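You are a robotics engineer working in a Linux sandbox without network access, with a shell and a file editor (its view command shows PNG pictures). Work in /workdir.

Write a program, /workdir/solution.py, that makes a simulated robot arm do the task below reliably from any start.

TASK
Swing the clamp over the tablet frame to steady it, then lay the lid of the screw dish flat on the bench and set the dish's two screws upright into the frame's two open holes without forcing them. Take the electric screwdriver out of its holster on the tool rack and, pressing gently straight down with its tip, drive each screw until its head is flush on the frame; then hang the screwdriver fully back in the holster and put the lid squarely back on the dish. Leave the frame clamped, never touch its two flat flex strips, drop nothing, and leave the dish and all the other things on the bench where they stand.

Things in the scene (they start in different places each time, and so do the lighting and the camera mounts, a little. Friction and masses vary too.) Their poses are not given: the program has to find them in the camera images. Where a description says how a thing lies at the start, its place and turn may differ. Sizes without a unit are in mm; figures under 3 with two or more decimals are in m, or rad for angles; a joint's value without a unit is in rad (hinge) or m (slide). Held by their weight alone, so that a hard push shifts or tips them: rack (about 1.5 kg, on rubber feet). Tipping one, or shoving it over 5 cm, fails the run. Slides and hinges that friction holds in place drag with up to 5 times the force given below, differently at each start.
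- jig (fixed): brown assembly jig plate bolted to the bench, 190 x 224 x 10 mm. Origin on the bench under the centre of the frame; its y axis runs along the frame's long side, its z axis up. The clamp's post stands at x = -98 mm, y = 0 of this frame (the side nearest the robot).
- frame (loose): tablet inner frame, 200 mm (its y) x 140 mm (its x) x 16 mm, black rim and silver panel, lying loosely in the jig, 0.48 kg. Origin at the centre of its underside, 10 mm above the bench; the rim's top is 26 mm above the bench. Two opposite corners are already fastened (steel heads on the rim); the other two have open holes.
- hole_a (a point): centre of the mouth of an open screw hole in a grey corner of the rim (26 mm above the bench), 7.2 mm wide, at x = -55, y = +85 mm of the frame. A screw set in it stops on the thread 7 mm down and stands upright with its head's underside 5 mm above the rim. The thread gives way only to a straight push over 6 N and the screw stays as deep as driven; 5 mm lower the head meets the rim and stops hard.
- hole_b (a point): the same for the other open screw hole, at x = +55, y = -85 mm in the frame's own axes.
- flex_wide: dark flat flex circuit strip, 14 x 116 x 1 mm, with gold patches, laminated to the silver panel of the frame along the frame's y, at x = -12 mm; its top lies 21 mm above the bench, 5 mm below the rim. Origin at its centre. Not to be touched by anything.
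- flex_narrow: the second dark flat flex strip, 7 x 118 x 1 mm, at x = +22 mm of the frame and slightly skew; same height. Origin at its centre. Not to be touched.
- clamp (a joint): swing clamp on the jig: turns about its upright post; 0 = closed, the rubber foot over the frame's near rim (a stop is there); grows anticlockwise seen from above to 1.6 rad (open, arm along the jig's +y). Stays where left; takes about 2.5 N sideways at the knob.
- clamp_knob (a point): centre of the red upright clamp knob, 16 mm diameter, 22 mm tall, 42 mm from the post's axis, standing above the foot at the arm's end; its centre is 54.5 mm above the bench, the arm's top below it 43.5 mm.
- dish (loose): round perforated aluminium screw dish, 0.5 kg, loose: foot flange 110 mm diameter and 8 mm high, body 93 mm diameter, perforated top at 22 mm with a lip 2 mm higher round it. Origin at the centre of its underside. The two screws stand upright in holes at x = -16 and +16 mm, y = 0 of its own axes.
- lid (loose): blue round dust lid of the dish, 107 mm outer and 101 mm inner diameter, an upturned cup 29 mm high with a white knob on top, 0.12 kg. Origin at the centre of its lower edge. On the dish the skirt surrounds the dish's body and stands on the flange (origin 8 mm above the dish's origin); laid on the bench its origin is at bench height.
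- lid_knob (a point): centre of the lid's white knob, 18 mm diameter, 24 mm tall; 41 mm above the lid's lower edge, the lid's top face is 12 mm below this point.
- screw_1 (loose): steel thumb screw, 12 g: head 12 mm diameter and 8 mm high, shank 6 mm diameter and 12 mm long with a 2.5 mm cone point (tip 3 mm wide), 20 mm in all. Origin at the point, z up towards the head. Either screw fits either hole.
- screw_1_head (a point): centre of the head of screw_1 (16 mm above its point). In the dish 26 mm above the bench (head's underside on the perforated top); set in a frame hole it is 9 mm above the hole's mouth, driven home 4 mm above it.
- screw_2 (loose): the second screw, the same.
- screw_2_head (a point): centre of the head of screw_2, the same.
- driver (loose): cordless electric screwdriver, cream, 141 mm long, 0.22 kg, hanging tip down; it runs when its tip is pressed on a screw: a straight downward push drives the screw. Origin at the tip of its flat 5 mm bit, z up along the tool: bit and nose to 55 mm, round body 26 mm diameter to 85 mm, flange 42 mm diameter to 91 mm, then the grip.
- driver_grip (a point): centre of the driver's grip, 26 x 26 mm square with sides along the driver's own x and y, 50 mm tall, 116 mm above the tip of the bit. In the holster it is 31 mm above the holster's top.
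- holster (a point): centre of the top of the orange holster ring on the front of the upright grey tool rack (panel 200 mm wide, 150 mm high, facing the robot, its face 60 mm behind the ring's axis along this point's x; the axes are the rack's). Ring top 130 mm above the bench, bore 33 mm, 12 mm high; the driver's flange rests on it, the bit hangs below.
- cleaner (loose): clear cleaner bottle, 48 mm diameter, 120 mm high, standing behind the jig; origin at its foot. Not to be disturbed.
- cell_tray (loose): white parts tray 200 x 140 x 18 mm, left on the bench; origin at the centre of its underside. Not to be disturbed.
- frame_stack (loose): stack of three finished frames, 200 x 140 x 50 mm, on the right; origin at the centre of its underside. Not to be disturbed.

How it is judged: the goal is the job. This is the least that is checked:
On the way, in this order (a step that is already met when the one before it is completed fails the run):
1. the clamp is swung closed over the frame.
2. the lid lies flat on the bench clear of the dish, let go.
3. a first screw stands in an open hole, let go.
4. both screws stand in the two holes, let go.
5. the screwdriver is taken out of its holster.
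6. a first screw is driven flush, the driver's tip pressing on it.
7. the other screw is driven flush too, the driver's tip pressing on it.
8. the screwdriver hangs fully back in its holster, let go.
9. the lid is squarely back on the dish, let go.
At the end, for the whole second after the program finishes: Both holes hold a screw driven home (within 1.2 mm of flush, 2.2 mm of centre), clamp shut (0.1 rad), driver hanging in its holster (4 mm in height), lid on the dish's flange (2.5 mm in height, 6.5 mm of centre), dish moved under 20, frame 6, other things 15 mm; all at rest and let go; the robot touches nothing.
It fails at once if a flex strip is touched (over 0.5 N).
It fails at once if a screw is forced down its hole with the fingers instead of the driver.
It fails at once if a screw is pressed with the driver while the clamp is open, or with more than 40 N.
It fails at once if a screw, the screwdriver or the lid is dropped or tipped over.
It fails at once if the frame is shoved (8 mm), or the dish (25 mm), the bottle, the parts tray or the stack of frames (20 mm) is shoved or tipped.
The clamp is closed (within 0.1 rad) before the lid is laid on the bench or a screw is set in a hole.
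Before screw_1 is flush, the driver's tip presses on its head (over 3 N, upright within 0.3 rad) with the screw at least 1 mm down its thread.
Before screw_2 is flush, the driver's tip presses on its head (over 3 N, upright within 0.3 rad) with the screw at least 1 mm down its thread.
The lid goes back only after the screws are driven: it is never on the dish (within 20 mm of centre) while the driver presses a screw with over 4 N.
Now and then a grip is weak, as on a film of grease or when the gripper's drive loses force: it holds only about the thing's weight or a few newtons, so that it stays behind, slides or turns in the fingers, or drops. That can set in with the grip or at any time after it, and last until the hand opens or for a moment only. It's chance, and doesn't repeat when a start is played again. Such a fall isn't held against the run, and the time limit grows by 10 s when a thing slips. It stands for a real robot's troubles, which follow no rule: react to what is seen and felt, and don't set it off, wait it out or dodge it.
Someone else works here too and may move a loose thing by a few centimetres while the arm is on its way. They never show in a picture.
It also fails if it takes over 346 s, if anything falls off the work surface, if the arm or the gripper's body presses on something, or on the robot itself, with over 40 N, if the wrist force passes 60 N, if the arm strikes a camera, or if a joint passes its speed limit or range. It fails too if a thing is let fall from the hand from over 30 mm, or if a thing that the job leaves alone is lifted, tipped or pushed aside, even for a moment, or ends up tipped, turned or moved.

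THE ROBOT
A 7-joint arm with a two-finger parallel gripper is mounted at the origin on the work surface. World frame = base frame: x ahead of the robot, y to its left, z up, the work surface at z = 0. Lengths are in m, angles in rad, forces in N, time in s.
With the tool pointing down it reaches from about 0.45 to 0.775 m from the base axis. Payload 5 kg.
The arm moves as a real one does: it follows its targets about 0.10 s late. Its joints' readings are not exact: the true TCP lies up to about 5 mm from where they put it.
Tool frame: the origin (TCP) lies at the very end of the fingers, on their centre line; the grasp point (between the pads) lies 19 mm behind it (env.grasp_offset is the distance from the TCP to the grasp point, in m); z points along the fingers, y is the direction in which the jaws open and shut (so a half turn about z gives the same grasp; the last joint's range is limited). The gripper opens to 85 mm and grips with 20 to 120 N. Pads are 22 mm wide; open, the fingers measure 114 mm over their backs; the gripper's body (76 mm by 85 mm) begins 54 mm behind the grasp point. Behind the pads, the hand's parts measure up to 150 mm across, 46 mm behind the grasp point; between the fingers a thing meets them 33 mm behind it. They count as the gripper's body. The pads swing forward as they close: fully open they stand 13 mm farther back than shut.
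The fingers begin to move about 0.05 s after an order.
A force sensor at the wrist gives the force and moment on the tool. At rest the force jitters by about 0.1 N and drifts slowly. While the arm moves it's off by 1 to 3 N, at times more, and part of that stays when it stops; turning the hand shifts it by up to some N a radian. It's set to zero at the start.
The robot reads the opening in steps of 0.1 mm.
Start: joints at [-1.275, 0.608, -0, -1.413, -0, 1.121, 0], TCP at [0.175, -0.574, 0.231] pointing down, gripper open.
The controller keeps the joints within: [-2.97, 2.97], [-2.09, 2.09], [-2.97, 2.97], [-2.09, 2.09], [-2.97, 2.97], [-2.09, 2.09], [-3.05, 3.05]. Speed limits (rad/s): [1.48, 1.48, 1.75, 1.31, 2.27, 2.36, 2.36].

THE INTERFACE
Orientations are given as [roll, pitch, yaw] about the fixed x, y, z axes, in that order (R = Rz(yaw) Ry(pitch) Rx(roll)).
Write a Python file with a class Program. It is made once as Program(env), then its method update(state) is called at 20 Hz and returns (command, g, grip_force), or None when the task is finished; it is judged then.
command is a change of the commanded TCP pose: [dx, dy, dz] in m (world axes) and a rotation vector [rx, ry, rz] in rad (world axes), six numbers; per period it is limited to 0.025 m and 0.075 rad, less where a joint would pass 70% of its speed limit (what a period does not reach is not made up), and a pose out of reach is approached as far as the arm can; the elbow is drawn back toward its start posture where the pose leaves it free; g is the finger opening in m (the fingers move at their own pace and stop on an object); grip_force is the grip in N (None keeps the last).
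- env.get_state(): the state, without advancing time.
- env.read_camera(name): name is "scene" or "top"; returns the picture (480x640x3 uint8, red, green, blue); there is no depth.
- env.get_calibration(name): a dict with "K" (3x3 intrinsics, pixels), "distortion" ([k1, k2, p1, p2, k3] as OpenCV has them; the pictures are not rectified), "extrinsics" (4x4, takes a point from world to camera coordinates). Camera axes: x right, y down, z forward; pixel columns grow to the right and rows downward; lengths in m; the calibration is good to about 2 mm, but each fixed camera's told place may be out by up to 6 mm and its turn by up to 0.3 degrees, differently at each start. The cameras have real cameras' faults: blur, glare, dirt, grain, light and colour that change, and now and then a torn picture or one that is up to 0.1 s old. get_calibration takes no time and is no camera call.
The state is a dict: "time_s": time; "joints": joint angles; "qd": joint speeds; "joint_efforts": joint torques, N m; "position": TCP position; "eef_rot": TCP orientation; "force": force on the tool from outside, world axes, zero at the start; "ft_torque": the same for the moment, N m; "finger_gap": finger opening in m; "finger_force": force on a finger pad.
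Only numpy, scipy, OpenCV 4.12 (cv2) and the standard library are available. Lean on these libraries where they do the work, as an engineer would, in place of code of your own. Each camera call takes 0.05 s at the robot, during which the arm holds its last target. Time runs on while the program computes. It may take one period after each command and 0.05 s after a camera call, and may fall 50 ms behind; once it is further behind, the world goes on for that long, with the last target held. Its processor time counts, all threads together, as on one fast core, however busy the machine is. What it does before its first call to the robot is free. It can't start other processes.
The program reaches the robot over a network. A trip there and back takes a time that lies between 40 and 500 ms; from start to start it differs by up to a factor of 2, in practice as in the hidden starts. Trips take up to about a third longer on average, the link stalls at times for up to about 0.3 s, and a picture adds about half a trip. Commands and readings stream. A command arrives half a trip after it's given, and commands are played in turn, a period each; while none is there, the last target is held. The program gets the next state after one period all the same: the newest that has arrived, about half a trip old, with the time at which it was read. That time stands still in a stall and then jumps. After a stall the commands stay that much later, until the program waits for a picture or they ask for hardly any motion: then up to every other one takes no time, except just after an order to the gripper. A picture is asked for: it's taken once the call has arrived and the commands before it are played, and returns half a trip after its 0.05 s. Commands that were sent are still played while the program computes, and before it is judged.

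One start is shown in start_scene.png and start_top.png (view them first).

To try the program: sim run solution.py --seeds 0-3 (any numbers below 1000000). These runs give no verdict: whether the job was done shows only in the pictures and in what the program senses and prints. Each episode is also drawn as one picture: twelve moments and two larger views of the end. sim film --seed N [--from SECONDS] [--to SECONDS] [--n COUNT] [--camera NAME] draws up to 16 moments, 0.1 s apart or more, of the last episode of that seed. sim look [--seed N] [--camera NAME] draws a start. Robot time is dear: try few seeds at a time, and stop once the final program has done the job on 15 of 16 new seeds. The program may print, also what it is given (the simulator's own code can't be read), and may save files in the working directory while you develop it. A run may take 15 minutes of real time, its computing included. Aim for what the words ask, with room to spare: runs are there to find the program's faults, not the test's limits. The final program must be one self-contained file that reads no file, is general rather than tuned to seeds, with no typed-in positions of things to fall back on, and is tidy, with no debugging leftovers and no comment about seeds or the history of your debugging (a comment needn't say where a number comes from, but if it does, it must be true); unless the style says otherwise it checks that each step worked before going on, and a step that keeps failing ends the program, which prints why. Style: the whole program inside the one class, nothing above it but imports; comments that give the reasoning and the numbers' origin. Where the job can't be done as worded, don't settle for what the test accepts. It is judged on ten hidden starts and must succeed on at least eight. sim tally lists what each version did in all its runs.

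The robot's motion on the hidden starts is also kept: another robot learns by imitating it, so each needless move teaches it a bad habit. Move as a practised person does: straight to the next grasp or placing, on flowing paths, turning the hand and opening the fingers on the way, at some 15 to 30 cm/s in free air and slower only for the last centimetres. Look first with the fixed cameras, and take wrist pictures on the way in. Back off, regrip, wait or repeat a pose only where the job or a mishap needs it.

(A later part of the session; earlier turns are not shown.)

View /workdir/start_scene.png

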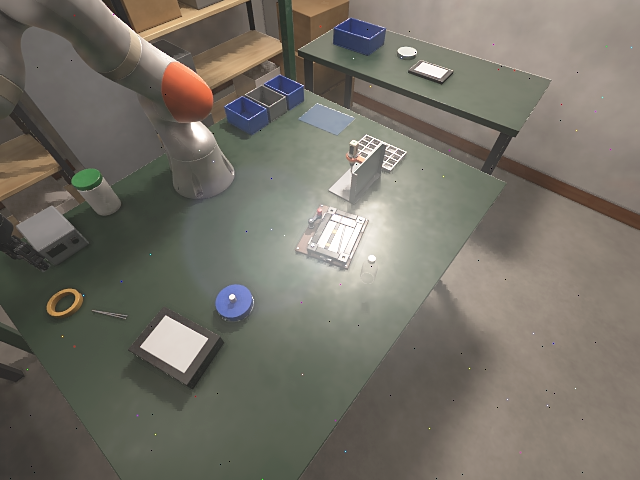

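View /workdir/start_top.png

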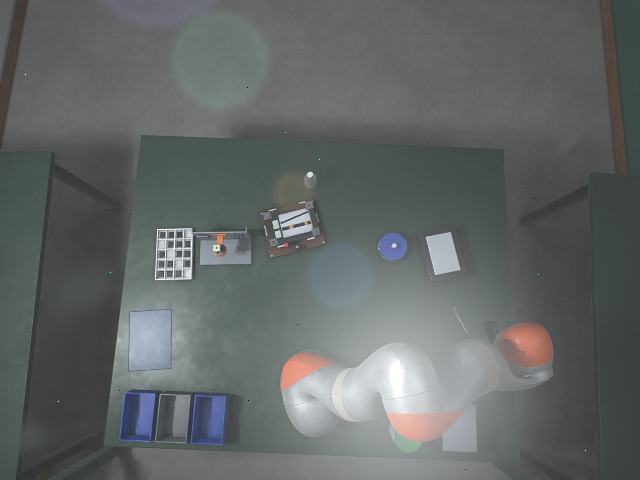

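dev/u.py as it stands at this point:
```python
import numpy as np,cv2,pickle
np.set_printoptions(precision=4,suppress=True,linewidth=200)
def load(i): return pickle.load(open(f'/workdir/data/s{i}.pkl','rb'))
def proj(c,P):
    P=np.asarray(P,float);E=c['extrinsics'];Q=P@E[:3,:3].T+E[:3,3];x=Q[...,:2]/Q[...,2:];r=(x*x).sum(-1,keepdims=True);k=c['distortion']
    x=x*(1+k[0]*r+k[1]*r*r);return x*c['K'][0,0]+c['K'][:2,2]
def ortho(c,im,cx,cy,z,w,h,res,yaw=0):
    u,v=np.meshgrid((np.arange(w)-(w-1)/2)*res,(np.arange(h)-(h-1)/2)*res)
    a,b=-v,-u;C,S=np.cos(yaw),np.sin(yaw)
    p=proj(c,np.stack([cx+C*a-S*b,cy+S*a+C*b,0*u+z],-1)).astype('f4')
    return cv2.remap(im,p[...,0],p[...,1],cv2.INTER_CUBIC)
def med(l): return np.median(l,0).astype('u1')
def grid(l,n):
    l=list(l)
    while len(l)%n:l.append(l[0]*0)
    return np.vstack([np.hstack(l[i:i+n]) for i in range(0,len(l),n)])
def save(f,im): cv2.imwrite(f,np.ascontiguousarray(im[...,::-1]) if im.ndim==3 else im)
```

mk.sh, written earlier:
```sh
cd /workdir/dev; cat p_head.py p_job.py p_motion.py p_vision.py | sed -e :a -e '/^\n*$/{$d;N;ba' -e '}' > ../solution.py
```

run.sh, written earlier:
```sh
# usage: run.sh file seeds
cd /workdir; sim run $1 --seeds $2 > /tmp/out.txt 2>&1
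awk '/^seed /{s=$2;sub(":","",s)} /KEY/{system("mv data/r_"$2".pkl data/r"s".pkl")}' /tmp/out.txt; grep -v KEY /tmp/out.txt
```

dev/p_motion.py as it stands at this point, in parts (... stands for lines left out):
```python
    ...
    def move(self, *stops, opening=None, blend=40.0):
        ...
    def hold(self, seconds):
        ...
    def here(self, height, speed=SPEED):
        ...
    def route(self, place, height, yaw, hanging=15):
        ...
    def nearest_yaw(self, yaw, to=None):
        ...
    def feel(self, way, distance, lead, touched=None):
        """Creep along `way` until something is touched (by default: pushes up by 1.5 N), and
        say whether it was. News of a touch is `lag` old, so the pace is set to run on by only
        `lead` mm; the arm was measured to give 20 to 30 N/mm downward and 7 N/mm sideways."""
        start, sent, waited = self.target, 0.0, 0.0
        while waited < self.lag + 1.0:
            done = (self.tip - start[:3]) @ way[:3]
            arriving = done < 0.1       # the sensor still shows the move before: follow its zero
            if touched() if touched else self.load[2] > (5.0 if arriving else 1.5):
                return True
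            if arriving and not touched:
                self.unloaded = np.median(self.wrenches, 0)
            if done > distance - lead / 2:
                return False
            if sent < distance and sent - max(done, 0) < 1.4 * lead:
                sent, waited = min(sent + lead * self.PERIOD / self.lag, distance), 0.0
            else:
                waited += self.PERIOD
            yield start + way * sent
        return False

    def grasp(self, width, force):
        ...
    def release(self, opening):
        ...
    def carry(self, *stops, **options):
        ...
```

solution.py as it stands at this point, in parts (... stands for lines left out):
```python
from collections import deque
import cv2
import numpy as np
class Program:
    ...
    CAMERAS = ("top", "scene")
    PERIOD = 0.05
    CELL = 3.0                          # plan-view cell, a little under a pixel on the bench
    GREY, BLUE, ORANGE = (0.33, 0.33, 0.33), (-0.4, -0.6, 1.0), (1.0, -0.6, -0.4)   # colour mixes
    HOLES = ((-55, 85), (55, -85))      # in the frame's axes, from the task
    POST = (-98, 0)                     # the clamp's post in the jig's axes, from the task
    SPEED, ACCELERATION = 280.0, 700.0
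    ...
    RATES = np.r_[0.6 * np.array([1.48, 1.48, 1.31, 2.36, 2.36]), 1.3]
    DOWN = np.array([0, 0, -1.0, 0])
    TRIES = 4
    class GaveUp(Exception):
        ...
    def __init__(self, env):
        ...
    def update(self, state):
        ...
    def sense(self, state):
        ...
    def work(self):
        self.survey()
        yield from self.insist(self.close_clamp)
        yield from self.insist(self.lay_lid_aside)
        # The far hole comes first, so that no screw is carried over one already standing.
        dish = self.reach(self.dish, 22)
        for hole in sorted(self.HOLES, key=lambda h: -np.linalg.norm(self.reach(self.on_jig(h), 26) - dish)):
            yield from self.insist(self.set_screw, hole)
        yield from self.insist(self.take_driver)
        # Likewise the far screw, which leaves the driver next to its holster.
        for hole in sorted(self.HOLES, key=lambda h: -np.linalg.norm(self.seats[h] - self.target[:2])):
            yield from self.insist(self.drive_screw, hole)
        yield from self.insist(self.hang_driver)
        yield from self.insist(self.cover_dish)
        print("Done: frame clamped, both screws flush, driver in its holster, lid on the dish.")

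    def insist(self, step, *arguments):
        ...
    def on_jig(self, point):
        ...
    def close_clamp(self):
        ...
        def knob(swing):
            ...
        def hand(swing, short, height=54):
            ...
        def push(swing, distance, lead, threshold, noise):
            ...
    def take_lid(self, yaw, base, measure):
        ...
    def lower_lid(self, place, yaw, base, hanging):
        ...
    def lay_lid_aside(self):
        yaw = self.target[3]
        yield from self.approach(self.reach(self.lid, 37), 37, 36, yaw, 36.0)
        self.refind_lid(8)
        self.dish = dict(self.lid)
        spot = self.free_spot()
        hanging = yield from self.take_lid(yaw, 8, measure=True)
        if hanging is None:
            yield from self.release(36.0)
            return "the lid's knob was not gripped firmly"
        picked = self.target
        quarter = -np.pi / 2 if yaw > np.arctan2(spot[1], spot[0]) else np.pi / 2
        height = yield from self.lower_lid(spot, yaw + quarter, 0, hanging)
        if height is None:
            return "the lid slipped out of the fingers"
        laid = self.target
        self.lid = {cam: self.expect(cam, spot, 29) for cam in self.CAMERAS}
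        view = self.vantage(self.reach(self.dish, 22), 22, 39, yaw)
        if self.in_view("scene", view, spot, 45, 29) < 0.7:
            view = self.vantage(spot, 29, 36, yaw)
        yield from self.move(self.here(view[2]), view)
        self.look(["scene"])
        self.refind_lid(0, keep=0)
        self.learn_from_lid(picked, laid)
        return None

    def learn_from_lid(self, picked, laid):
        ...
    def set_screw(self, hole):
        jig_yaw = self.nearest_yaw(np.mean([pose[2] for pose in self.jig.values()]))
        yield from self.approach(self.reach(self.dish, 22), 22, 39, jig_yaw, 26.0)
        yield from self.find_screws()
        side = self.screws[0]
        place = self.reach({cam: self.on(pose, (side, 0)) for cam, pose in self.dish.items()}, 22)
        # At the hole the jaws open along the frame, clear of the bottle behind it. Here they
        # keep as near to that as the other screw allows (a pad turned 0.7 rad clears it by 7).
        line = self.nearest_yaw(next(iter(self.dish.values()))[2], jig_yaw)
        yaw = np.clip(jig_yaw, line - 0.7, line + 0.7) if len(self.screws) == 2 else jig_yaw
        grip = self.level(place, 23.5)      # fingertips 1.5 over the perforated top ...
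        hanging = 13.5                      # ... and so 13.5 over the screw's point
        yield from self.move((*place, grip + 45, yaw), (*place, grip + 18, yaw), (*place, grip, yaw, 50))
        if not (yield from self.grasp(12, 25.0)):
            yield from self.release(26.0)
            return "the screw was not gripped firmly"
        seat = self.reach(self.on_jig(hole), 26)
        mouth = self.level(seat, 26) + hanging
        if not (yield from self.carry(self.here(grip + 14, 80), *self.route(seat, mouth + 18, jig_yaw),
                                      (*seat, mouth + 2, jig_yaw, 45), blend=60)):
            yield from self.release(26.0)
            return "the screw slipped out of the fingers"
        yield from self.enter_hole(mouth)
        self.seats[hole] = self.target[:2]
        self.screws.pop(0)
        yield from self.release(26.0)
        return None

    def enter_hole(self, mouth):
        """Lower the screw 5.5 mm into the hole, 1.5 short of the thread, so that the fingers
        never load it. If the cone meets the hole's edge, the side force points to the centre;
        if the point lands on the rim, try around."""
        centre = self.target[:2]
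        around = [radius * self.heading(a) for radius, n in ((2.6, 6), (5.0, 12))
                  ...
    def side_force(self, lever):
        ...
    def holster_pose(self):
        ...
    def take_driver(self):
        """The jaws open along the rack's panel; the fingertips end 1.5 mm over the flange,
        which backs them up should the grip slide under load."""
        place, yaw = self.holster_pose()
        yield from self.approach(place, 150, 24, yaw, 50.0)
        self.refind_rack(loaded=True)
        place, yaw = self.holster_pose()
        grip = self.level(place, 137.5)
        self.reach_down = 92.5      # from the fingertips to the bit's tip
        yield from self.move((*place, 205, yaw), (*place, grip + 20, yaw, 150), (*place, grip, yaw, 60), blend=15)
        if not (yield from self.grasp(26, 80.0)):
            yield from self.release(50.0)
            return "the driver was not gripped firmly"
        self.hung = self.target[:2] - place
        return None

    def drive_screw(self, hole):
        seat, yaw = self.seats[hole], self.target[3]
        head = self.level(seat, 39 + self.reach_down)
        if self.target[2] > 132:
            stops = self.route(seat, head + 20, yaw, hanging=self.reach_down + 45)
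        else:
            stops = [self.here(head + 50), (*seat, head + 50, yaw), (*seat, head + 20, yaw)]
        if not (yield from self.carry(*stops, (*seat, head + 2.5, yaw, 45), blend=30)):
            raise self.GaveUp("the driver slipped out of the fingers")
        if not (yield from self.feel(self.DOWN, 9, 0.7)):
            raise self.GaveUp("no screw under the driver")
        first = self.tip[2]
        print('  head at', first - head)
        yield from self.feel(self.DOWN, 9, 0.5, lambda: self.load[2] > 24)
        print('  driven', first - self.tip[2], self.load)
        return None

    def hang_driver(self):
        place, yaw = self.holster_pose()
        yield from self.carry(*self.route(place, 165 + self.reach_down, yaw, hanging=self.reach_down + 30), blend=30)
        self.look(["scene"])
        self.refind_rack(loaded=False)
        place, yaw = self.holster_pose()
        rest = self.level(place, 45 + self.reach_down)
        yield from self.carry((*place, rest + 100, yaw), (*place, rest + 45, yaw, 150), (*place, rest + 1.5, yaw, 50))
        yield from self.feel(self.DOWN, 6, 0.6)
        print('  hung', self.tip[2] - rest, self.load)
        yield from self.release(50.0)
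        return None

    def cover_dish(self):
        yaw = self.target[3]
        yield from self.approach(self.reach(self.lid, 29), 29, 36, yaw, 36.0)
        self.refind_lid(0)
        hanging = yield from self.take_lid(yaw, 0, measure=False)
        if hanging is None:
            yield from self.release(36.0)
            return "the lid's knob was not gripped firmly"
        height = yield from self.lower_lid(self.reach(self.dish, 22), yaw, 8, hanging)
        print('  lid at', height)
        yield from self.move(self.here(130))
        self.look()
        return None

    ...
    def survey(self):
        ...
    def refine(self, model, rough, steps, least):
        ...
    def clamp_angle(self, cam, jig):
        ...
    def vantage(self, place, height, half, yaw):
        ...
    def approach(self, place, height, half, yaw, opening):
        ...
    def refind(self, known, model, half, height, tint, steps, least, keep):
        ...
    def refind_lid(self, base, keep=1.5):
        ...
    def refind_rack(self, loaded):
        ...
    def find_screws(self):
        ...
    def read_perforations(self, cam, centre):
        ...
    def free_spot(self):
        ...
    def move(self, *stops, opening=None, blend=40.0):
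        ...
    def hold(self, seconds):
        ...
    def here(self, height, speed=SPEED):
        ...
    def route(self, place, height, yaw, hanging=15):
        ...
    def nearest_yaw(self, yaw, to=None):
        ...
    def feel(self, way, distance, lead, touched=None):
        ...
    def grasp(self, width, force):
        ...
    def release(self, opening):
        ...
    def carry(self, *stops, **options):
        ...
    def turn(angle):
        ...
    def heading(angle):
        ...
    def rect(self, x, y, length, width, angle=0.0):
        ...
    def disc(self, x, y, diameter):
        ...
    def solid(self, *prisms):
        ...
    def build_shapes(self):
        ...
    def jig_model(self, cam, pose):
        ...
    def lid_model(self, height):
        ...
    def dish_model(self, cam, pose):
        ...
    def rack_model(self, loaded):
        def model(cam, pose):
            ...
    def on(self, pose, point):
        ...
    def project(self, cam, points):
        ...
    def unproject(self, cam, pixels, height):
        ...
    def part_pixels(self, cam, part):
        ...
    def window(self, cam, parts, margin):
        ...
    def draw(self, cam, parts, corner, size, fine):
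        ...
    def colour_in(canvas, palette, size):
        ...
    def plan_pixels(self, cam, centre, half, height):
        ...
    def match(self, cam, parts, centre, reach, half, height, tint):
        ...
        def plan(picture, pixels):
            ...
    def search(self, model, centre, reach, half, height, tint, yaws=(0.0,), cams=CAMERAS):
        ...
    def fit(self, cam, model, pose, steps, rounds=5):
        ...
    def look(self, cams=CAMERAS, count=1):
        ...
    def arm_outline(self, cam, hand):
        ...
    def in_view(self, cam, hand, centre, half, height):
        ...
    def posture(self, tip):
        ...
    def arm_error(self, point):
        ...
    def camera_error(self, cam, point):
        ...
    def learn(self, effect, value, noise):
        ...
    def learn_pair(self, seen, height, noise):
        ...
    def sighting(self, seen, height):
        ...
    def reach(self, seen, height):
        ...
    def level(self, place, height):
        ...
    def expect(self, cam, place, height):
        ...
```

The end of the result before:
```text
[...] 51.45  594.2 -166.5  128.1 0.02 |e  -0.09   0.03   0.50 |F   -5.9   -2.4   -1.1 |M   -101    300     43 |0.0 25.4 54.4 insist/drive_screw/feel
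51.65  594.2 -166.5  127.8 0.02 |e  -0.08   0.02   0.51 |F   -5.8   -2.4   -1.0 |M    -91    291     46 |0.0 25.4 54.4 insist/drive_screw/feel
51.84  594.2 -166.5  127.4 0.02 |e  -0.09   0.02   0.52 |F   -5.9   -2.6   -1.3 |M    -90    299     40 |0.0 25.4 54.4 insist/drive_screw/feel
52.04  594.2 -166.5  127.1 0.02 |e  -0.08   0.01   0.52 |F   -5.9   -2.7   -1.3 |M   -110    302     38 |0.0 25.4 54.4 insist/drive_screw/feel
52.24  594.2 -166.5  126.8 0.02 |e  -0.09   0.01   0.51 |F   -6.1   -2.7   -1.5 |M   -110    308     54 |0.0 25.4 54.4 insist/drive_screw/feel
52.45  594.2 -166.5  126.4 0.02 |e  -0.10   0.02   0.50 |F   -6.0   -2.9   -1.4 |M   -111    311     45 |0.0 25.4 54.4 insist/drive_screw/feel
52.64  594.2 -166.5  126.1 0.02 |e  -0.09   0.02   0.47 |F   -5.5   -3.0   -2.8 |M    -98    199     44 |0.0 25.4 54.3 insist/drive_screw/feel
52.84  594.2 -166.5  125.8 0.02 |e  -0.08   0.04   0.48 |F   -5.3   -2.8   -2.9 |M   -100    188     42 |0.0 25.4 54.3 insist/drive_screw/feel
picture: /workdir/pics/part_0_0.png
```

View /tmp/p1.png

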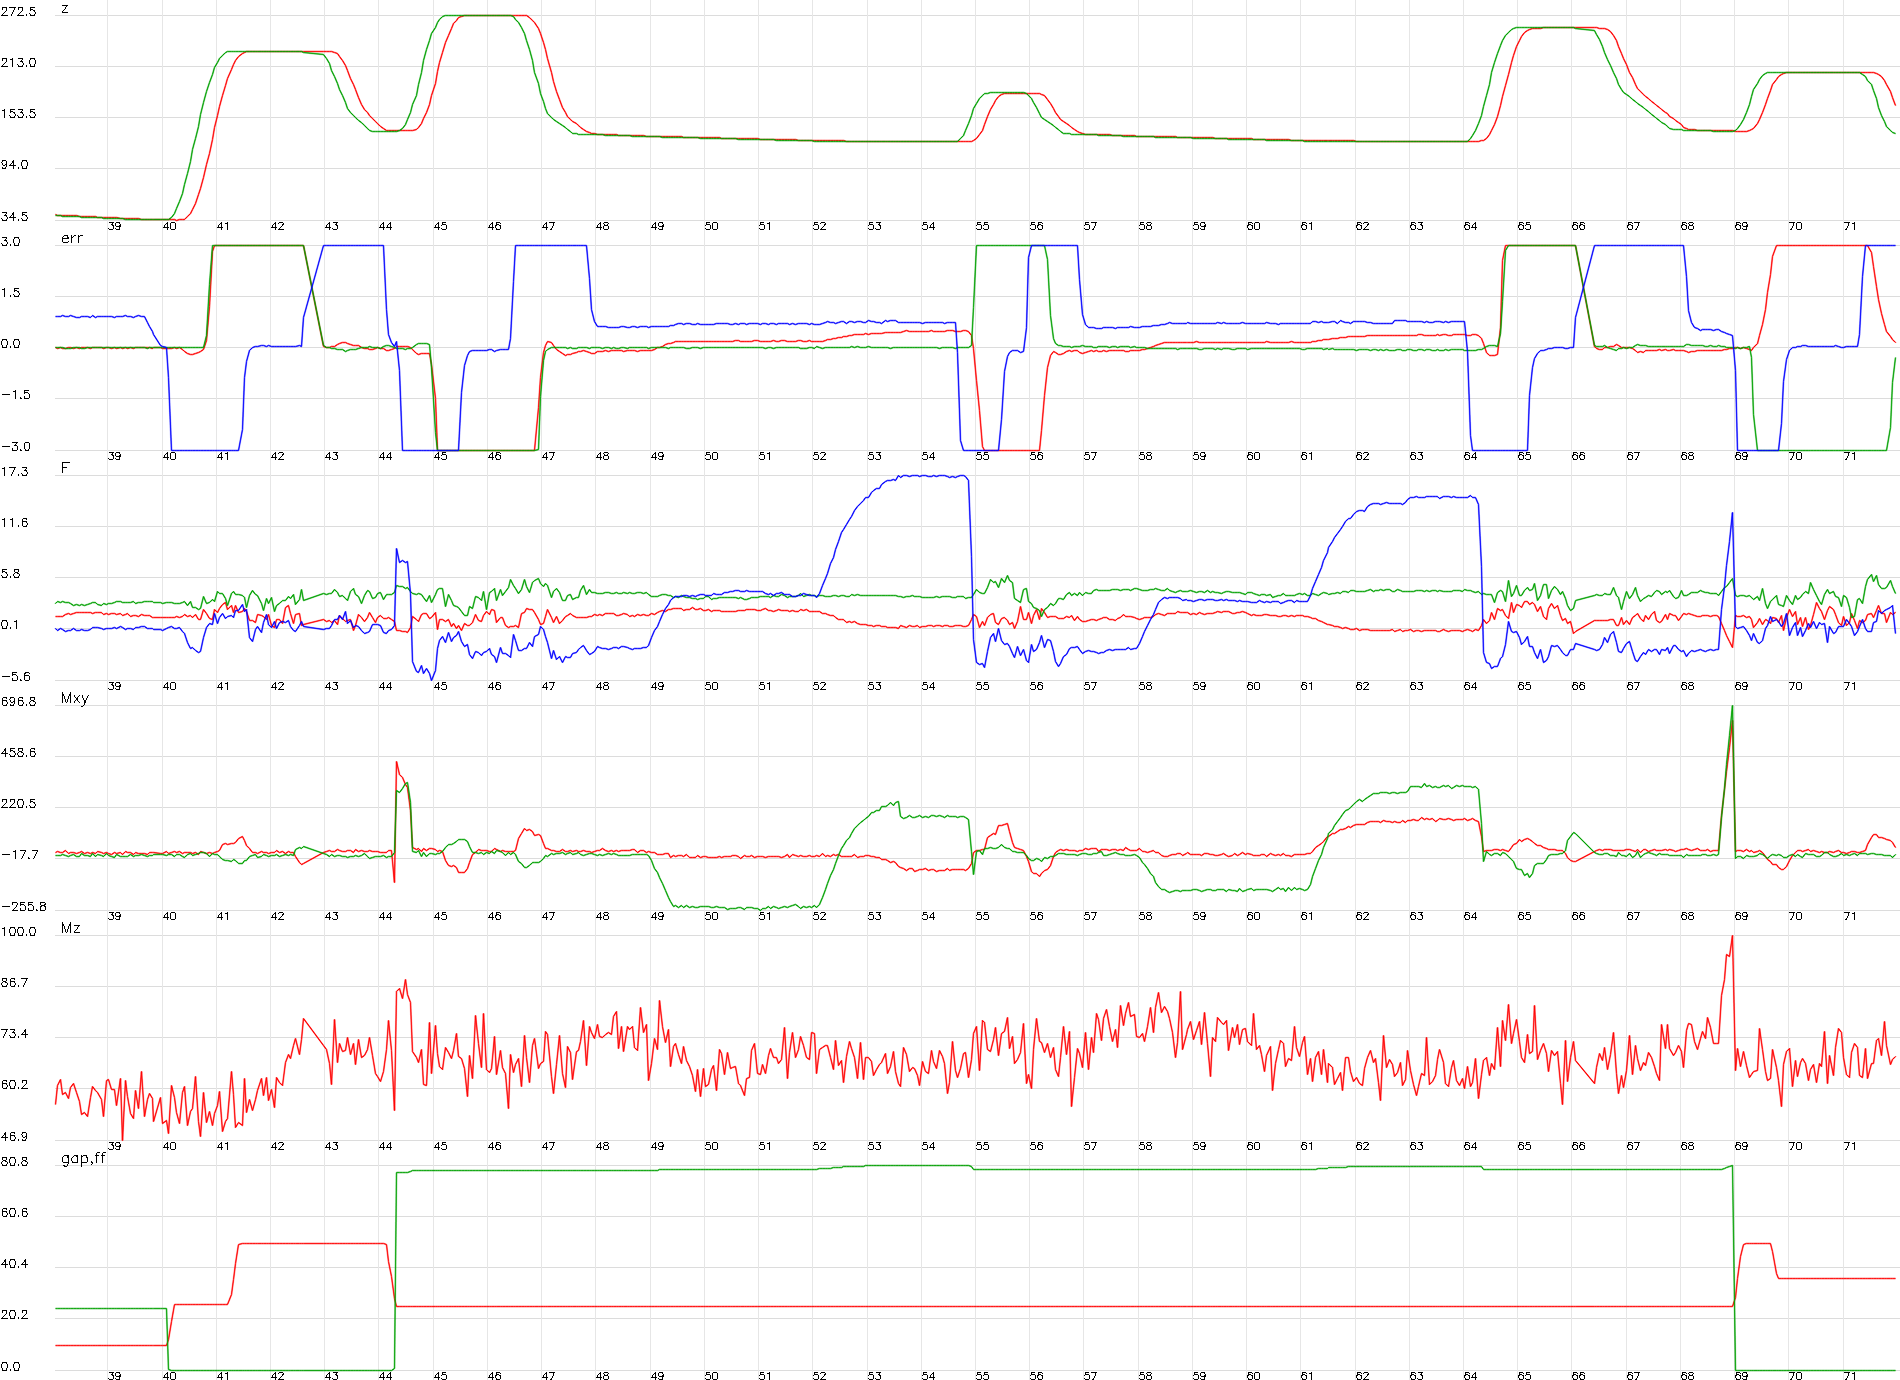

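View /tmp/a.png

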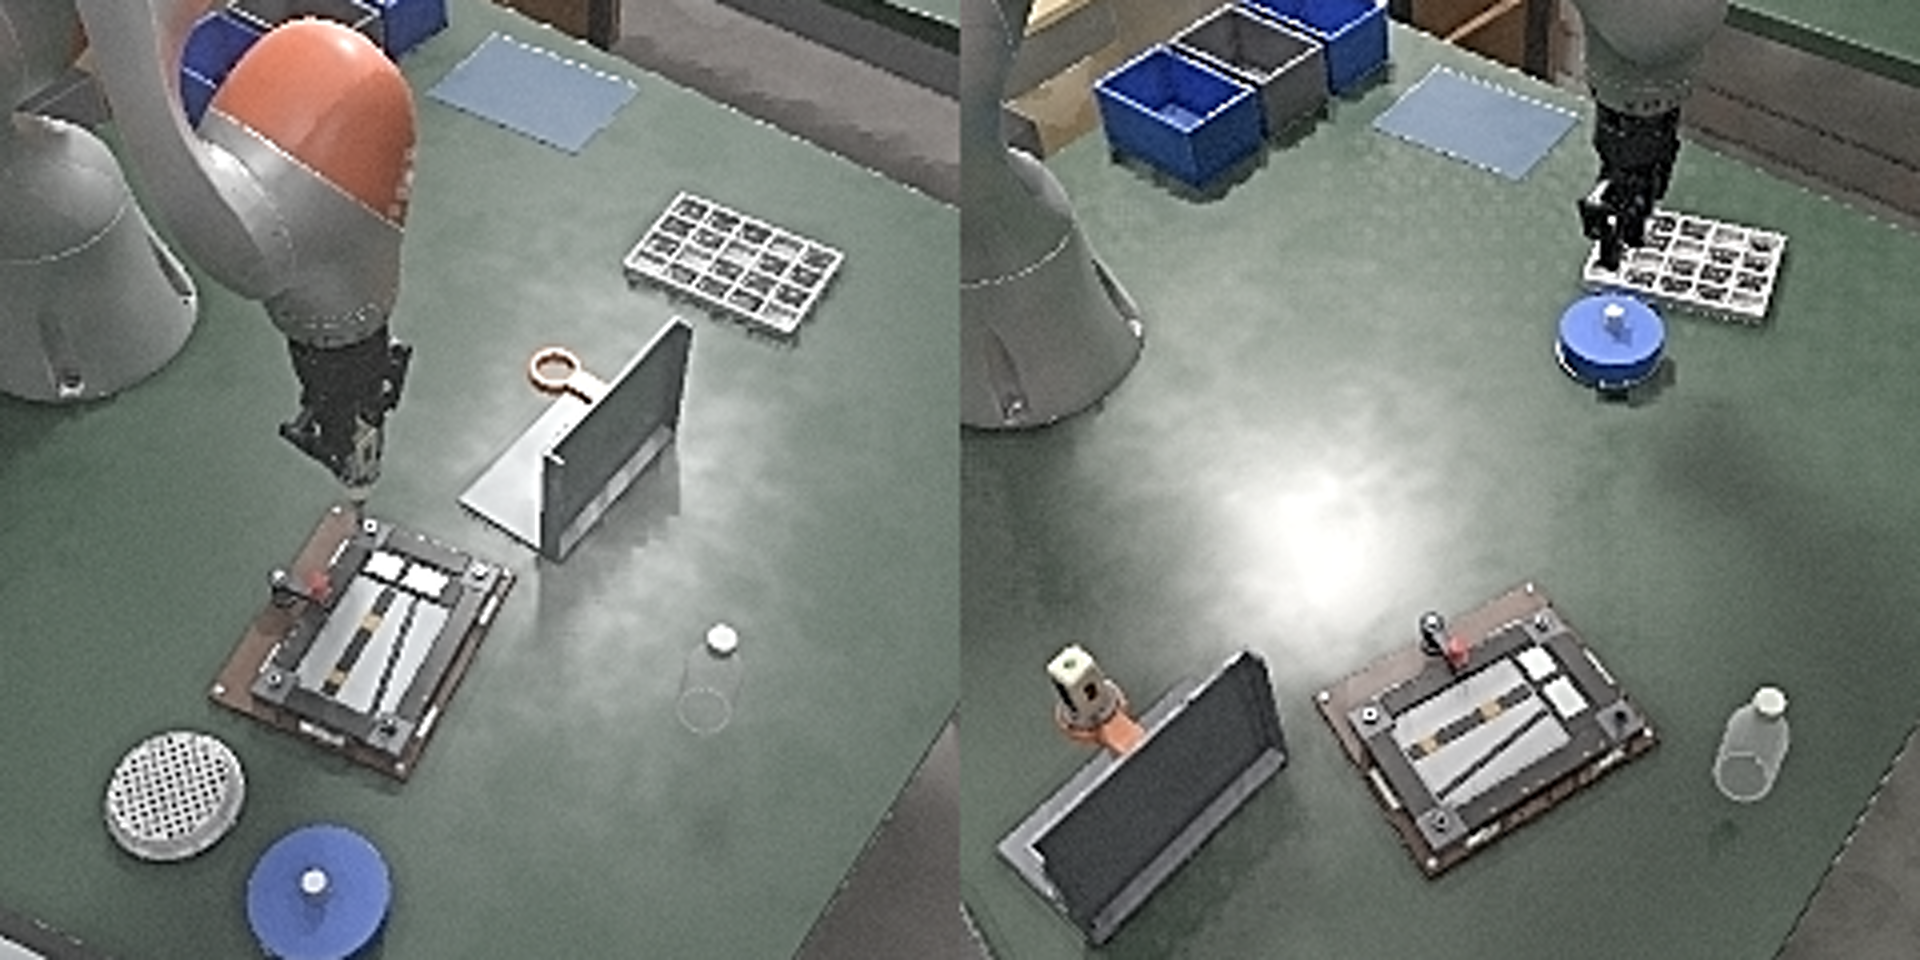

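```bash
cd /workdir/dev; cat > ed.py <<'E'
import re
def rep(f,a,b):
    s=open(f).read();assert s.count(a)==1,(s.count(a),a);open(f,'w').write(s.replace(a,b))
def fn(f,name,new):
    s=open(f).read();a=s.index('    def %s('%name);m=re.search(r'^    (def |# ---|@)',s[a+8:],re.M);b=a+8+m.start() if m else len(s)
    open(f,'w').write(s[:a]+(new.strip('\n')+'\n\n' if new else '')+s[b:])
J,M,V,H='p_job.py','p_motion.py','p_vision.py','p_head.py'
E
python3 - <<'E'
from ed import *
fn(M,'carry','''
    def carry(self, *stops, wary=0.0, blend=30.0):
        """Move with a thing in the hand. Brake and return False if the fingers close on air,
        or if the grip is felt to slip within `wary` mm of where the move began."""
        start = self.target[:2]
        for pose in self.move(*stops, blend=blend):
            if self.gap < 4 or (self.slipped and np.linalg.norm(pose[:2] - start) < wary):
                step = pose - self.target
                for share in (0.8, 0.6, 0.4, 0.2):
                    yield self.target + share * step
                return False
            yield pose
        return True

    def set_down(self, stops, rest, slide):
        """Follow the stops, then lower the thing in the hand until it rests, which should be at
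        hand height `rest`; returns how much higher it was. A grip that slipped and caught again
        may hold the thing up to `slide` mm lower, so then the hand feels its way from there."""
        x, y, _, yaw = stops[-1][:4]
        caught = self.slipped and self.pad_force > 0.8 * self.firm_grip
        if not caught:
            wary = 0 if self.slipped else np.inf
            if not (yield from self.carry(*stops, (x, y, rest + slide, yaw), (x, y, rest + 1.5, yaw, 50), wary=wary)):
                if self.gap < 4:
                    return None
                return (yield from self.set_down([(x, y, self.target[2], yaw)], rest, min(slide, self.target[2] - rest)))
        elif not (yield from self.carry(*stops, (x, y, rest + slide, yaw))):
            return None
        if (yield from self.feel(self.DOWN, self.target[2] - rest + 5, 1.2 if caught else 0.7)) and self.gap > 4:
            return self.tip[2] - rest
        return None
''')
rep(M,"sent - max(done, 0) < 1.4 * lead:","sent - max(done, 0) < 1.4 * lead + abs(self.load[2]) / 30:")
fn(J,'lower_lid','''
    def move_lid(self, place, yaw, rise):
        """Carry the gripped lid to a place `rise` mm higher than where it stands, and let go.
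        If the grip slips as it is lifted, it is set straight back instead."""
        x, y, z, start_yaw = self.target
        rest = z + self.level(place, rise) - self.level((x, y), 0)
        cruise = min(z, rest) + 80      # 15 over the clamp's knob (65.5), the tallest thing near
        if (yield from self.carry(self.here(cruise), (*place, cruise, yaw), (*place, rest + 22, yaw),
                                  (*place, rest + 1.5, yaw, 50), wary=np.inf)):
            stops = []
''')
E
echo
```

```bash
cd /workdir/dev; python3 - <<'E'
from ed import *
fn(M,'carry','''
    def holding(self):
        return self.gap > 4     # the thinnest thing gripped is a screw's head, 12 mm

    def carry(self, *stops, blend=30.0, wary=True):
        """Move with a thing in the hand. Brake and return False if the fingers close on air
        or, when wary, if the grip is felt to slip."""
        for pose in self.move(*stops, blend=blend):
            if not self.holding() or (wary and self.slipped):
                step = pose - self.target
                for share in (0.8, 0.6, 0.4, 0.2):
                    yield self.target + share * step
                yield from self.hold(self.lag)      # till the readings tell if the thing is still there
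                return False
            yield pose
        return True
''')
fn(M,'set_down','''
    def set_down(self, goal, cruise, slide, back=None):
        """Carry the thing in the hand at height `cruise` to the hand pose `goal` and lower it
        till it rests. Returns how far above the goal that was, or None if it was lost or rests
        on nothing. If the grip slips within 30 mm of the pose `back`, it goes back there. A grip
        that slipped and caught again may hold the thing up to `slide` mm lower."""
        def over(pose, height, speed=self.SPEED):
            return (*pose[:2], height, pose[3], speed)

        if not self.slipped:
            rise = [self.here(cruise)] if cruise > self.target[2] + 1 else []
            yield from self.carry(*rise, over(goal, cruise), over(goal, goal[2] + slide), over(goal, goal[2] + 1.5, 60))
        if self.slipped and self.holding():
            if back is not None and np.linalg.norm(self.target[:2] - back[:2]) < 30:
                goal = back
            if np.linalg.norm(self.target[:2] - goal[:2]) > 1:
                yield from self.carry(over(goal, cruise), wary=False)
            yield from self.carry(over(goal, min(self.target[2], goal[2] + slide), 100), wary=False)
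            if self.pad_force < 0.8 * self.firm_grip:       # still weak: it slides back harmlessly
                yield from self.carry(over(goal, goal[2] + 1.5, 30), wary=False)
        if not self.holding():
            return None
        rests = yield from self.feel(self.DOWN, self.target[2] - goal[2] + 5, 1.1 if self.slipped else 0.7)
        return self.tip[2] - goal[2] if rests else None
''')
fn(J,'move_lid','''
    def move_lid(self, place, yaw, base, hanging):
        """Carry the gripped lid until its edge rests at height `base` at a place, and let go;
        returns what went wrong, or nothing."""
        goal = (*place, self.level(place, base) + hanging, yaw)
        cruise = goal[2] - base + 80        # 15 over the clamp's knob (65.5), the tallest thing near
        high = yield from self.set_down(goal, cruise, 22, back=self.target)
        yield from self.release(36.0)
        self.lid = {cam: self.expect(cam, self.target[:2], 29) for cam in self.CAMERAS}
        if high is None or np.linalg.norm(self.target[:2] - place) > 1:
            return "the lid slipped in the fingers"
        if high > 2:
            return f"the lid came to rest {high:.0f} mm early"
        return None
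''')
rep(J,'''        height = yield from self.lower_lid(spot, yaw + quarter, 0, hanging)
        if height is None:
            return "the lid slipped out of the fingers"
        laid = self.target
        self.lid = {cam: self.expect(cam, spot, 29) for cam in self.CAMERAS}
''','''        trouble = yield from self.move_lid(spot, yaw + quarter, 0, hanging)
        if trouble:
            return trouble
        laid = self.target
''')
rep(J,'''        height = yield from self.lower_lid(self.reach(self.dish, 22), yaw, 8, hanging)
        print('  lid at', height)
''','''        trouble = yield from self.move_lid(self.reach(self.dish, 22), yaw, 8, hanging)
        if trouble:
            return trouble
''')
rep(J,"self.grasp(12, 25.0)","self.grasp(12, 20.0)")
rep(J,"        self.hung = self.target[:2] - place\n","")
rep(J,"        self.reach_down = 92.5      # from the fingertips to the bit's tip\n","")
rep(H,"    TRIES","    BIT = 92.5                          # fingertips over the driver's tip: its flange's top (91) + 1.5\n    TRIES")
fn(J,'drive_screw','''
    def drive_screw(self, hole):
        if self.slipped:        # a weak grip lets the driver tilt when it is pressed
            yield from self.hang_driver()
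            yield from self.insist(self.take_driver)
        seat, yaw = self.seats[hole], self.target[3]
        head = self.level(seat, 39 + self.BIT)      # the rim at 26, 5 of shank, 8 of head
        if self.target[2] > head + 2:
            # From the holster the tip clears the rack's panel (150) by 15 ...
            cruise = self.level(seat, 165 + self.BIT)
        else:
            # ... and from the other screw it clears the clamp's knob (65.5) by 15.
            cruise = self.level(seat, 80 + self.BIT)
        if not (yield from self.carry(self.here(cruise), (*seat, cruise, yaw), (*seat, head + 18, yaw),
                                      (*seat, head + 2, yaw, 50))):
            return "the driver slipped in the fingers"
        if not (yield from self.feel(self.DOWN, 9, 1.0)):
            self.slipped = True
            return "the driver's tip found no screw"
        met = self.tip[2]
        print('  head at', met - head)
        # The thread runs at a steady force (6 N, at most 30); 5 mm down the head stops hard.
        limit, running = 33.0, []

        def stopped():
            if self.tip[2] < met - 1.0:
                running.append(self.load[2])
            near_flush = self.tip[2] < head - 4.0
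            return self.slipped or self.load[2] > (min(limit, np.median(running or 6) + 3) if near_flush else limit)

        if not (yield from self.feel(self.DOWN, 8, 0.8, stopped, moving=True)):
            self.slipped = True
        if self.slipped:
            return "the driver slipped while pressing"
        # The tool and the thread were measured to give 0.04 mm per newton.
        proud = self.tip[2] + 0.04 * self.load[2] - (head - 5)
        print('  driven', met - self.tip[2], proud, np.median(running), self.load)
        return None if proud < 0.8 or met - self.tip[2] > 4.8 else f"the screw stops {proud:.1f} mm short of flush"
''')
fn(J,'hang_driver','''
    def hang_driver(self):
        place, yaw = self.holster_pose()
        cruise = self.level(place, 165 + self.BIT)
        if np.linalg.norm(self.target[:2] - place) > 30:
            yield from self.carry(self.here(cruise), (*place, cruise, yaw), wary=False)
            self.look(["scene"])
            self.refind_rack(loaded=False)
            place, yaw = self.holster_pose()
        high = yield from self.set_down((*place, self.level(place, 45 + self.BIT), yaw), cruise, 48)
        print('  hung', high, self.load)
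        yield from self.release(50.0)
        return None
''')
rep(J,", moving=True","")
E
sh mk.sh;cat ../solution.py wrap.py > t.py; sh run.sh dev/t.py 4-11
cat > gr.py <<'E'
from u import *
import sys
np.set_printoptions(precision=1)
for s in sys.argv[1:]:
  L=pickle.load(open(f'/workdir/data/r{s}.pkl','rb'))['log'];o=np.array([l[2] for l in L]);g=lambda k:np.array([l[0][k] for l in L]);ff=g('finger_force');T=g('time_s');G=g('finger_gap')*1000;Mo=g('ft_torque')*1000
  out=[]
  for a in np.flatnonzero((o[1:]==0)&(o[:-1]>0))+1:
    b=a+np.argmax(np.r_[o[a:],1]>0);c=a+np.argmax((ff[a:b]>15)&(G[a:b]<27));ref=ff[min(c+1,b-1)];w=np.flatnonzero(ff[c+1:b]<.88*ref)+c+1
    t=f'{G[c+1]:.1f}/{ref:.0f}'
    if len(w): t+=f' WEAK@{T[w[0]]:.1f}(+{T[w[0]]-T[c]:.2f} for {T[w[-1]]-T[w[0]]:.1f} of {T[b-1]-T[w[0]]:.1f}, ff {np.median(ff[w]):.0f} gap {G[b-1]:.1f})'
    e=[i for i in range(a,b) if 'enter_hole' in L[i][3]]
    if len(e)>20: m=Mo[e[-3:]].mean(0)-Mo[e[12:18]].mean(0);t+=f' side{np.array([-m[1],m[0]])/228}'
    out.append(t)
  print(s,' | '.join(out))
E
python3 gr.py 0 1 4 5 6 7 8 9 10 11
```

```text
seed 4: stopped at 26.23 s: the force at the wrist passed 60 N (26.23 s, 0.35 s of it while the program computed)
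  peaks (forces smoothed over 0.04 s; joint_speed as a share of its limit): {'wrist_N': 62.46, 'joint_speed': 0.5}
  printed:
      learn [-1.9] [3.41] True
      learn [4.92] [3.24] True
      refind 37 0.91175157 [0.24 0.16]
      learn [0.32] [1.29] True
      refind 29 0.347494 {}
      learn [-0.01] [1.21] True
      learn [-0.03] [0.73] True
      dish 0.67482054 0.8827952468310958 [0.34 0.08] [-1.09  2.16] 0.12006086574228508 [2.17 0.5 ] [0.07 2.35 0.04 0.06]
seed 5: ran (71.43 s, 0.35 s of it while the program computed)
  peaks (forces smoothed over 0.04 s; joint_speed as a share of its limit): {'wrist_N': 25.23, 'joint_speed': 0.59}
  printed:
      learn [2.49] [3.47] True
      learn [5.78] [3.38] True
      refind 37 0.9567354 [-0.    0.03]
      learn [0.69] [1.21] True
      refind 29 0.948758 [ 0.21 -1.75]
      learn [-0.11] [0.95] True
      learn [-1.86] [1.01] True
      dish 0.77342737 0.9239379527323128 [0.41 0.51] [-0.16  0.1 ] 1.2606390902939935 [5.36 4.97] [15.31  0.94 24.05  0.17]
      dish 0.79975945 0.9071580031211597 [0.21 0.37] [-0.13 -0.05] 1.2606390902939935 [7.48 7.6 ] [36.33  0.99  0.52  0.37]
      refind 130 0.663105 [2.57 1.15]
      head at -0.38756434657912564
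      driven 5.178931141396788 -0.153242019184205 6.163138532001092 [ -0.65   0.17  10.33 -27.09 229.48  -0.79]
      head at -0.5199570470150547
      driven 5.035752888248197 -0.19239191727744753 5.697295986273721 [ -0.57  -0.29   9.08 -60.37 122.17   4.88]
      refind 130 0.86011285 [0.45 0.04]
      hung 0.20698385428710253 [  -0.62   -0.92    4.66 -141.79  188.3     2.64]
      refind 29 0.9508996 [-0.07  0.06]
    cover_dish: the lid slipped in the fingers
      refind 29 0.94732535 [-0.26 -2.2 ]
    Done: frame clamped, both screws flush, driver in its holster, lid on the dish.
seed 6: ran (81.97 s, 0.33 s of it while the program computed)
  peaks (forces smoothed over 0.04 s; joint_speed as a share of its limit): {'wrist_N': 23.99, 'joint_speed': 0.57}
  printed:
      learn [1.46] [3.38] True
      learn [4.] [3.] True
      refind 37 0.95353544 [-0.06  0.1 ]
      learn [0.78] [1.4] True
      refind 29 0.9644722 [ 0.71 -0.13]
      learn [-0.6] [1.37] True
      learn [-0.82] [0.81] True
      dish 0.8733553 0.8381362061115127 [ 0.33 -0.25] [0.09 0.14] 0.35017752508166483 [7.53 8.16] [ 0.44 13.43  0.39 13.53]
    set_screw: the screw slipped out of the fingers
      dish 0.8547786 0.8341555535874976 [ 0.49 -0.47] [0.01 0.02] 0.35017752508166483 [7.89 7.69] [ 0.65 16.    0.72 15.54]
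    set_screw: the screw slipped out of the fingers
      dish 0.84919995 0.821220482465948 [ 0.42 -0.53] [-0.01 -0.01] 0.35017752508166483 [8.24 7.68] [ 0.46 17.89  0.67 18.68]
      dish 0.84934497 0.8384139477906296 [ 0.52 -0.29] [0. 0.] 0.35017752508166483 [9.87 6.26] [ 0.6  11.95  0.71  0.38]
      refind 130 0.8927243 [0.01 0.5 ]
      head at -0.3748024879906211
      driven 5.1211727520053785 -0.12581379669848047 5.505826263711384 [ -0.59   0.1    9.25  -2.32 167.74   3.29]
      head at -0.37453893966875285
      driven 5.137366679992908 -0.12327959557293866 6.0279856523746425 [ -0.73  -0.07   9.72 -20.01 128.51  -6.8 ]
      refind 130 0.8543532 [-0.31  2.31]
      hung 0.2929532973383857 [ -0.5    0.23   2.76 -57.6   64.58  -5.87]
      refind 29 0.949457 [-0.02  0.09]
    Done: frame clamped, both screws flush, driver in its holster, lid on the dish.
seed 7: ran (75.18 s, 0.38 s of it while the program computed)
  peaks (forces smoothed over 0.04 s; joint_speed as a share of its limit): {'wrist_N': 21.14, 'joint_speed': 0.59}
  printed:
      learn [0.52] [3.37] True
      learn [2.89] [3.21] True
      refind 37 0.972635 [-0.06  0.19]
      learn [0.46] [1.25] True
      refind 29 0.967712 [1.29 0.51]
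      learn [1.31] [1.32] True
      learn [-1.52] [1.06] True
      dish 0.7913321 0.7590014927570695 [ 1.07 -0.3 ] [-0.28  0.39] 0.590299256566235 [5.64 7.32] [ 0.26 10.28  0.64  6.59]
      dish 0.8003912 0.7778809624602121 [ 1.07 -0.43] [-0.   -0.05] 0.590299256566235 [8.28 5.68] [ 0.52 15.14  1.12  0.59]
    set_screw: the screw slipped out of the fingers
      dish 0.8040286 0.7815621391134859 [ 1.01 -0.4 ] [ 0.   -0.07] 0.6003043287114255 [9.15 5.06] [ 0.64 13.12  1.21  0.7 ]
      refind 130 0.9555215 [-2.68  0.32]
      head at -0.360147921875523
      driven 5.200591222267363 -0.16775067972008628 6.195791911004315 [ -0.2    0.9    9.82  77.69 -16.16   7.3 ]
      head at -0.34938392992560807
      driven 5.133396918049982 -0.07337633685378364 6.204759684527154 [ -0.37  -0.21  10.24  64.16 121.01  -3.7 ]
      refind 130 0.7924423 [-2.5   0.54]
      hung 0.35804505618517624 [-0.63 -0.28  1.94 21.36 32.92  0.61]
      refind 29 0.97393835 [-0.05  0.16]
    Done: frame clamped, both screws flush, driver in its holster, lid on the dish.
seed 8: ran (80.01 s, 0.33 s of it while the program computed)
  peaks (forces smoothed over 0.04 s; joint_speed as a share of its limit): {'wrist_N': 21.06, 'joint_speed': 0.53}
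  printed:
      learn [7.58] [3.32] True
      learn [4.19] [3.28] True
      refind 37 0.96694076 [-0.47  0.07]
      learn [1.25] [1.21] True
      refind 29 0.8036709 [-3.04 -0.7 ]
      learn [2.96] [1.57] True
      learn [0.68] [1.08] True
      dish 0.8250004 0.9282119522245349 [-0.49 -0.17] [-0.44  0.46] 0.24012173148457017 [4.66 5.42] [33.73  0.68 27.4   0.45]
      dish 0.8094725 0.9380776797570797 [-0.19 -0.69] [ 0.03 -0.07] 0.24012173148457017 [3.83 4.33] [79.9   0.6   0.22  0.51]
      refind 130 0.9118122 [-0.24  0.49]
      head at -0.4316277842728198
      driven 5.149797600687862 -0.18508760143785707 5.9784473328000125 [ -0.27  -0.33   9.91 -33.26 171.51   2.4 ]
      head at -0.4550401824696735
      driven 5.134304222920122 -0.23666776419624114 5.558201350394446 [ -0.66   0.03   8.82 -25.4  111.96   3.65]
      refind 130 0.86344016 [-0.07  0.81]
      hung 0.2338947315094515 [ -0.5   -0.33   2.44 -21.51  71.2    9.02]
      refind 29 0.9586932 [-0.18 -0.21]
    Done: frame clamped, both screws flush, driver in its holster, lid on the dish.
seed 9: ran (88.46 s, 0.42 s of it while the program computed)
  peaks (forces smoothed over 0.04 s; joint_speed as a share of its limit): {'wrist_N': 33.07, 'joint_speed': 0.59}
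  printed:
      learn [4.09] [3.53] True
      learn [-0.16] [3.43] True
      refind 37 0.70729923 [0.04 0.1 ]
      learn [0.83] [1.23] True
      refind 29 0.6126014 [ 1.54 -1.43]
      learn [1.28] [1.13] True
      learn [0.45] [1.07] True
      dish 0.6302458 0.8724394118601828 [0.38 0.31] [-0.2   0.37] 0.1700862264682372 [0.52 1.35] [  0.05  24.65   0.11 697.75]
    set_screw: the screw slipped out of the fingers
      dish 0.635524 0.8850972120405544 [0.4  0.13] [-0.11  0.37] 0.43021810224318824 [0.78 1.51] [ 0.08  1.24  0.02 19.62]
      contact 0.3069956105592624 [ 0.07  0.18  6.81 29.13 41.53 -1.77] [-0.18  0.13]
      dish 0.5877733 0.8532329514995919 [1.13 2.16] [0.35 1.27] 0.010005072145190424 [1.19 1.12] [   0.08 1711.38    0.01    0.02]
      contact -0.19846348617068799 [  0.49  -0.16   5.56  12.57 -14.81   6.56] [0.06 0.06]
      refind 130 0.917815 [0.06 0.01]
      head at -0.405536923890395
      driven 5.233501730494879 -0.2748520230623228 5.786773245278244 [   1.83   -0.46    9.1    79.81 -598.02   14.85]
      head at -0.2947834568125529
      driven 5.368214323642448 -0.28397341809602494 5.739424477179776 [   1.75    0.16    9.48  101.02 -531.83   15.56]
      refind 130 0.79769367 [-0.05 -0.1 ]
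      hung 0.3074740216580665 [ -0.49   0.54   3.43 135.   118.15   9.53]
      refind 29 0.621524 [0.   0.08]
    Done: frame clamped, both screws flush, driver in its holster, lid on the dish.
seed 10: ran (68.04 s, 0.41 s of it while the program computed)
  peaks (forces smoothed over 0.04 s; joint_speed as a share of its limit): {'wrist_N': 26.52, 'joint_speed': 0.6}
  printed:
      learn [3.64] [3.48] True
      learn [-1.07] [3.41] True
      refind 37 0.9513489 [ 0.   -0.07]
      learn [1.13] [1.48] True
      refind 29 0.94000113 [ 2.3  -1.39]
      learn [2.23] [0.82] True
      learn [-0.75] [0.74] True
      dish 0.8041138 0.8971542476191028 [ 0.16 -0.22] [-0.22  0.03] 0.2801420200653319 [4.33 5.05] [ 0.23 36.38  1.22 20.69]
      dish 0.80665505 0.9097253532280413 [ 0.5  -0.11] [0.07 0.03] 0.2801420200653319 [4.84 4.76] [ 0.33 71.02  1.41  0.44]
      refind 130 0.9473057 [ 0.21 -0.11]
      head at -0.39122922814806316
      driven 5.149196710211513 -0.13438558692378422 6.10512891214308 [   0.26    0.39   10.15   22.75 -162.18   -7.86]
      head at -0.35292929341937906
      driven 5.136009305737332 -0.10856746418836849 6.195426707080879 [   0.72   -0.07    9.51   37.63 -115.89   17.65]
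      refind 130 0.7961931 [0.06 0.34]
      hung 0.33571693736752195 [-0.24  0.12  3.   55.87 88.86  8.56]
      refind 29 0.9561265 [-0.26  0.05]
    Done: frame clamped, both screws flush, driver in its holster, lid on the dish.
seed 11: ran (37.43 s, 0.34 s of it while the program computed)
  peaks (forces smoothed over 0.04 s; joint_speed as a share of its limit): {'wrist_N': 27.84, 'joint_speed': 0.56}
  printed:
      learn [-0.55] [3.29] True
      learn [7.8] [3.42] True
      refind 37 0.9633833 [-0.09 -0.04]
      learn [0.1] [1.48] True
      refind 29 0.97165716 [ 0.11 -1.21]
      learn [-0.39] [1.05] True
      learn [-1.69] [0.9] True
      dish 0.7024072 0.9383417880589524 [-0.39 -0.03] [-0.34  0.29] 1.320669523165136 [5.1  4.19] [ 0.48 15.37  0.49 31.62]
    set_screw: the screw slipped out of the fingers
      dish 0.7299651 0.9298384598087033 [-0.07  0.02] [-0.04  0.02] 1.320669523165136 [8.03 7.44] [ 0.66 13.25  0.66  0.5 ]
    set_screw: the screw was not gripped firmly
      dish 0.45322382 0.8363290337206797 [-0.5  -0.58] [-1.65  0.23] 1.3006593788747551 [1.45 0.91] [0.03 0.52 0.02 0.02]
    set_screw: the screw was not gripped firmly
      dish 0.751204 0.9015814779711526 [ 1.24 -0.43] [ 1.57 -0.25] 1.320669523165136 [10.3   8.32] [ 1.01 31.43  0.7   0.5 ]
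    set_screw: the screw was not gripped firmly
    Stopped at 36 s: set_screw failed 4 times: the screw was not gripped firmly
seed 4 drawn, picture: /workdir/pics/film_24_4.png
seed 5 drawn, picture: /workdir/pics/film_24_5.png
seed 6 drawn, picture: /workdir/pics/film_24_6.png
seed 7 drawn, picture: /workdir/pics/film_24_7.png
seed 8 drawn, picture: /workdir/pics/film_24_8.png
seed 9 drawn, picture: /workdir/pics/film_24_9.png
seed 10 drawn, picture: /workdir/pics/film_24_10.png
seed 11 drawn, picture: /workdir/pics/film_24_11.png
8 run
0 16.9/25 WEAK@14.9(+0.30 for 3.2 of 3.2, ff 15 gap 17.3) | 9.8/25 WEAK@22.5(+0.31 for 0.4 of 0.4, ff 0 gap 0.0) | 9.7/25 side[-0.7 -0.1] | 9.7/25 side[-0.5 -0.3] | 25.2/78 WEAK@45.4(+0.36 for 16.5 of 16.5, ff 54 gap 25.4)
1 16.9/25 | 9.7/24 side[0.6 0.1] | 9.8/24 side[ 0. -0.] | 25.2/78 | 16.9/28
Traceback (most recent call last):
  File "/workdir/dev/gr.py", line 5, in <module>
    L=pickle.load(open(f'/workdir/data/r{s}.pkl','rb'))['log'];o=np.array([l[2] for l in L]);g=lambda k:np.array([l[0][k] for l in L]);ff=g('finger_force');T=g('time_s');G=g('finger_gap')*1000;Mo=g('ft_torque')*1000
                  ~~~~^^^^^^^^^^^^^^^^^^^^^^^^^^^^^^^^
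FileNotFoundError: [Errno 2] No such file or directory: '/workdir/data/r4.pkl'
```

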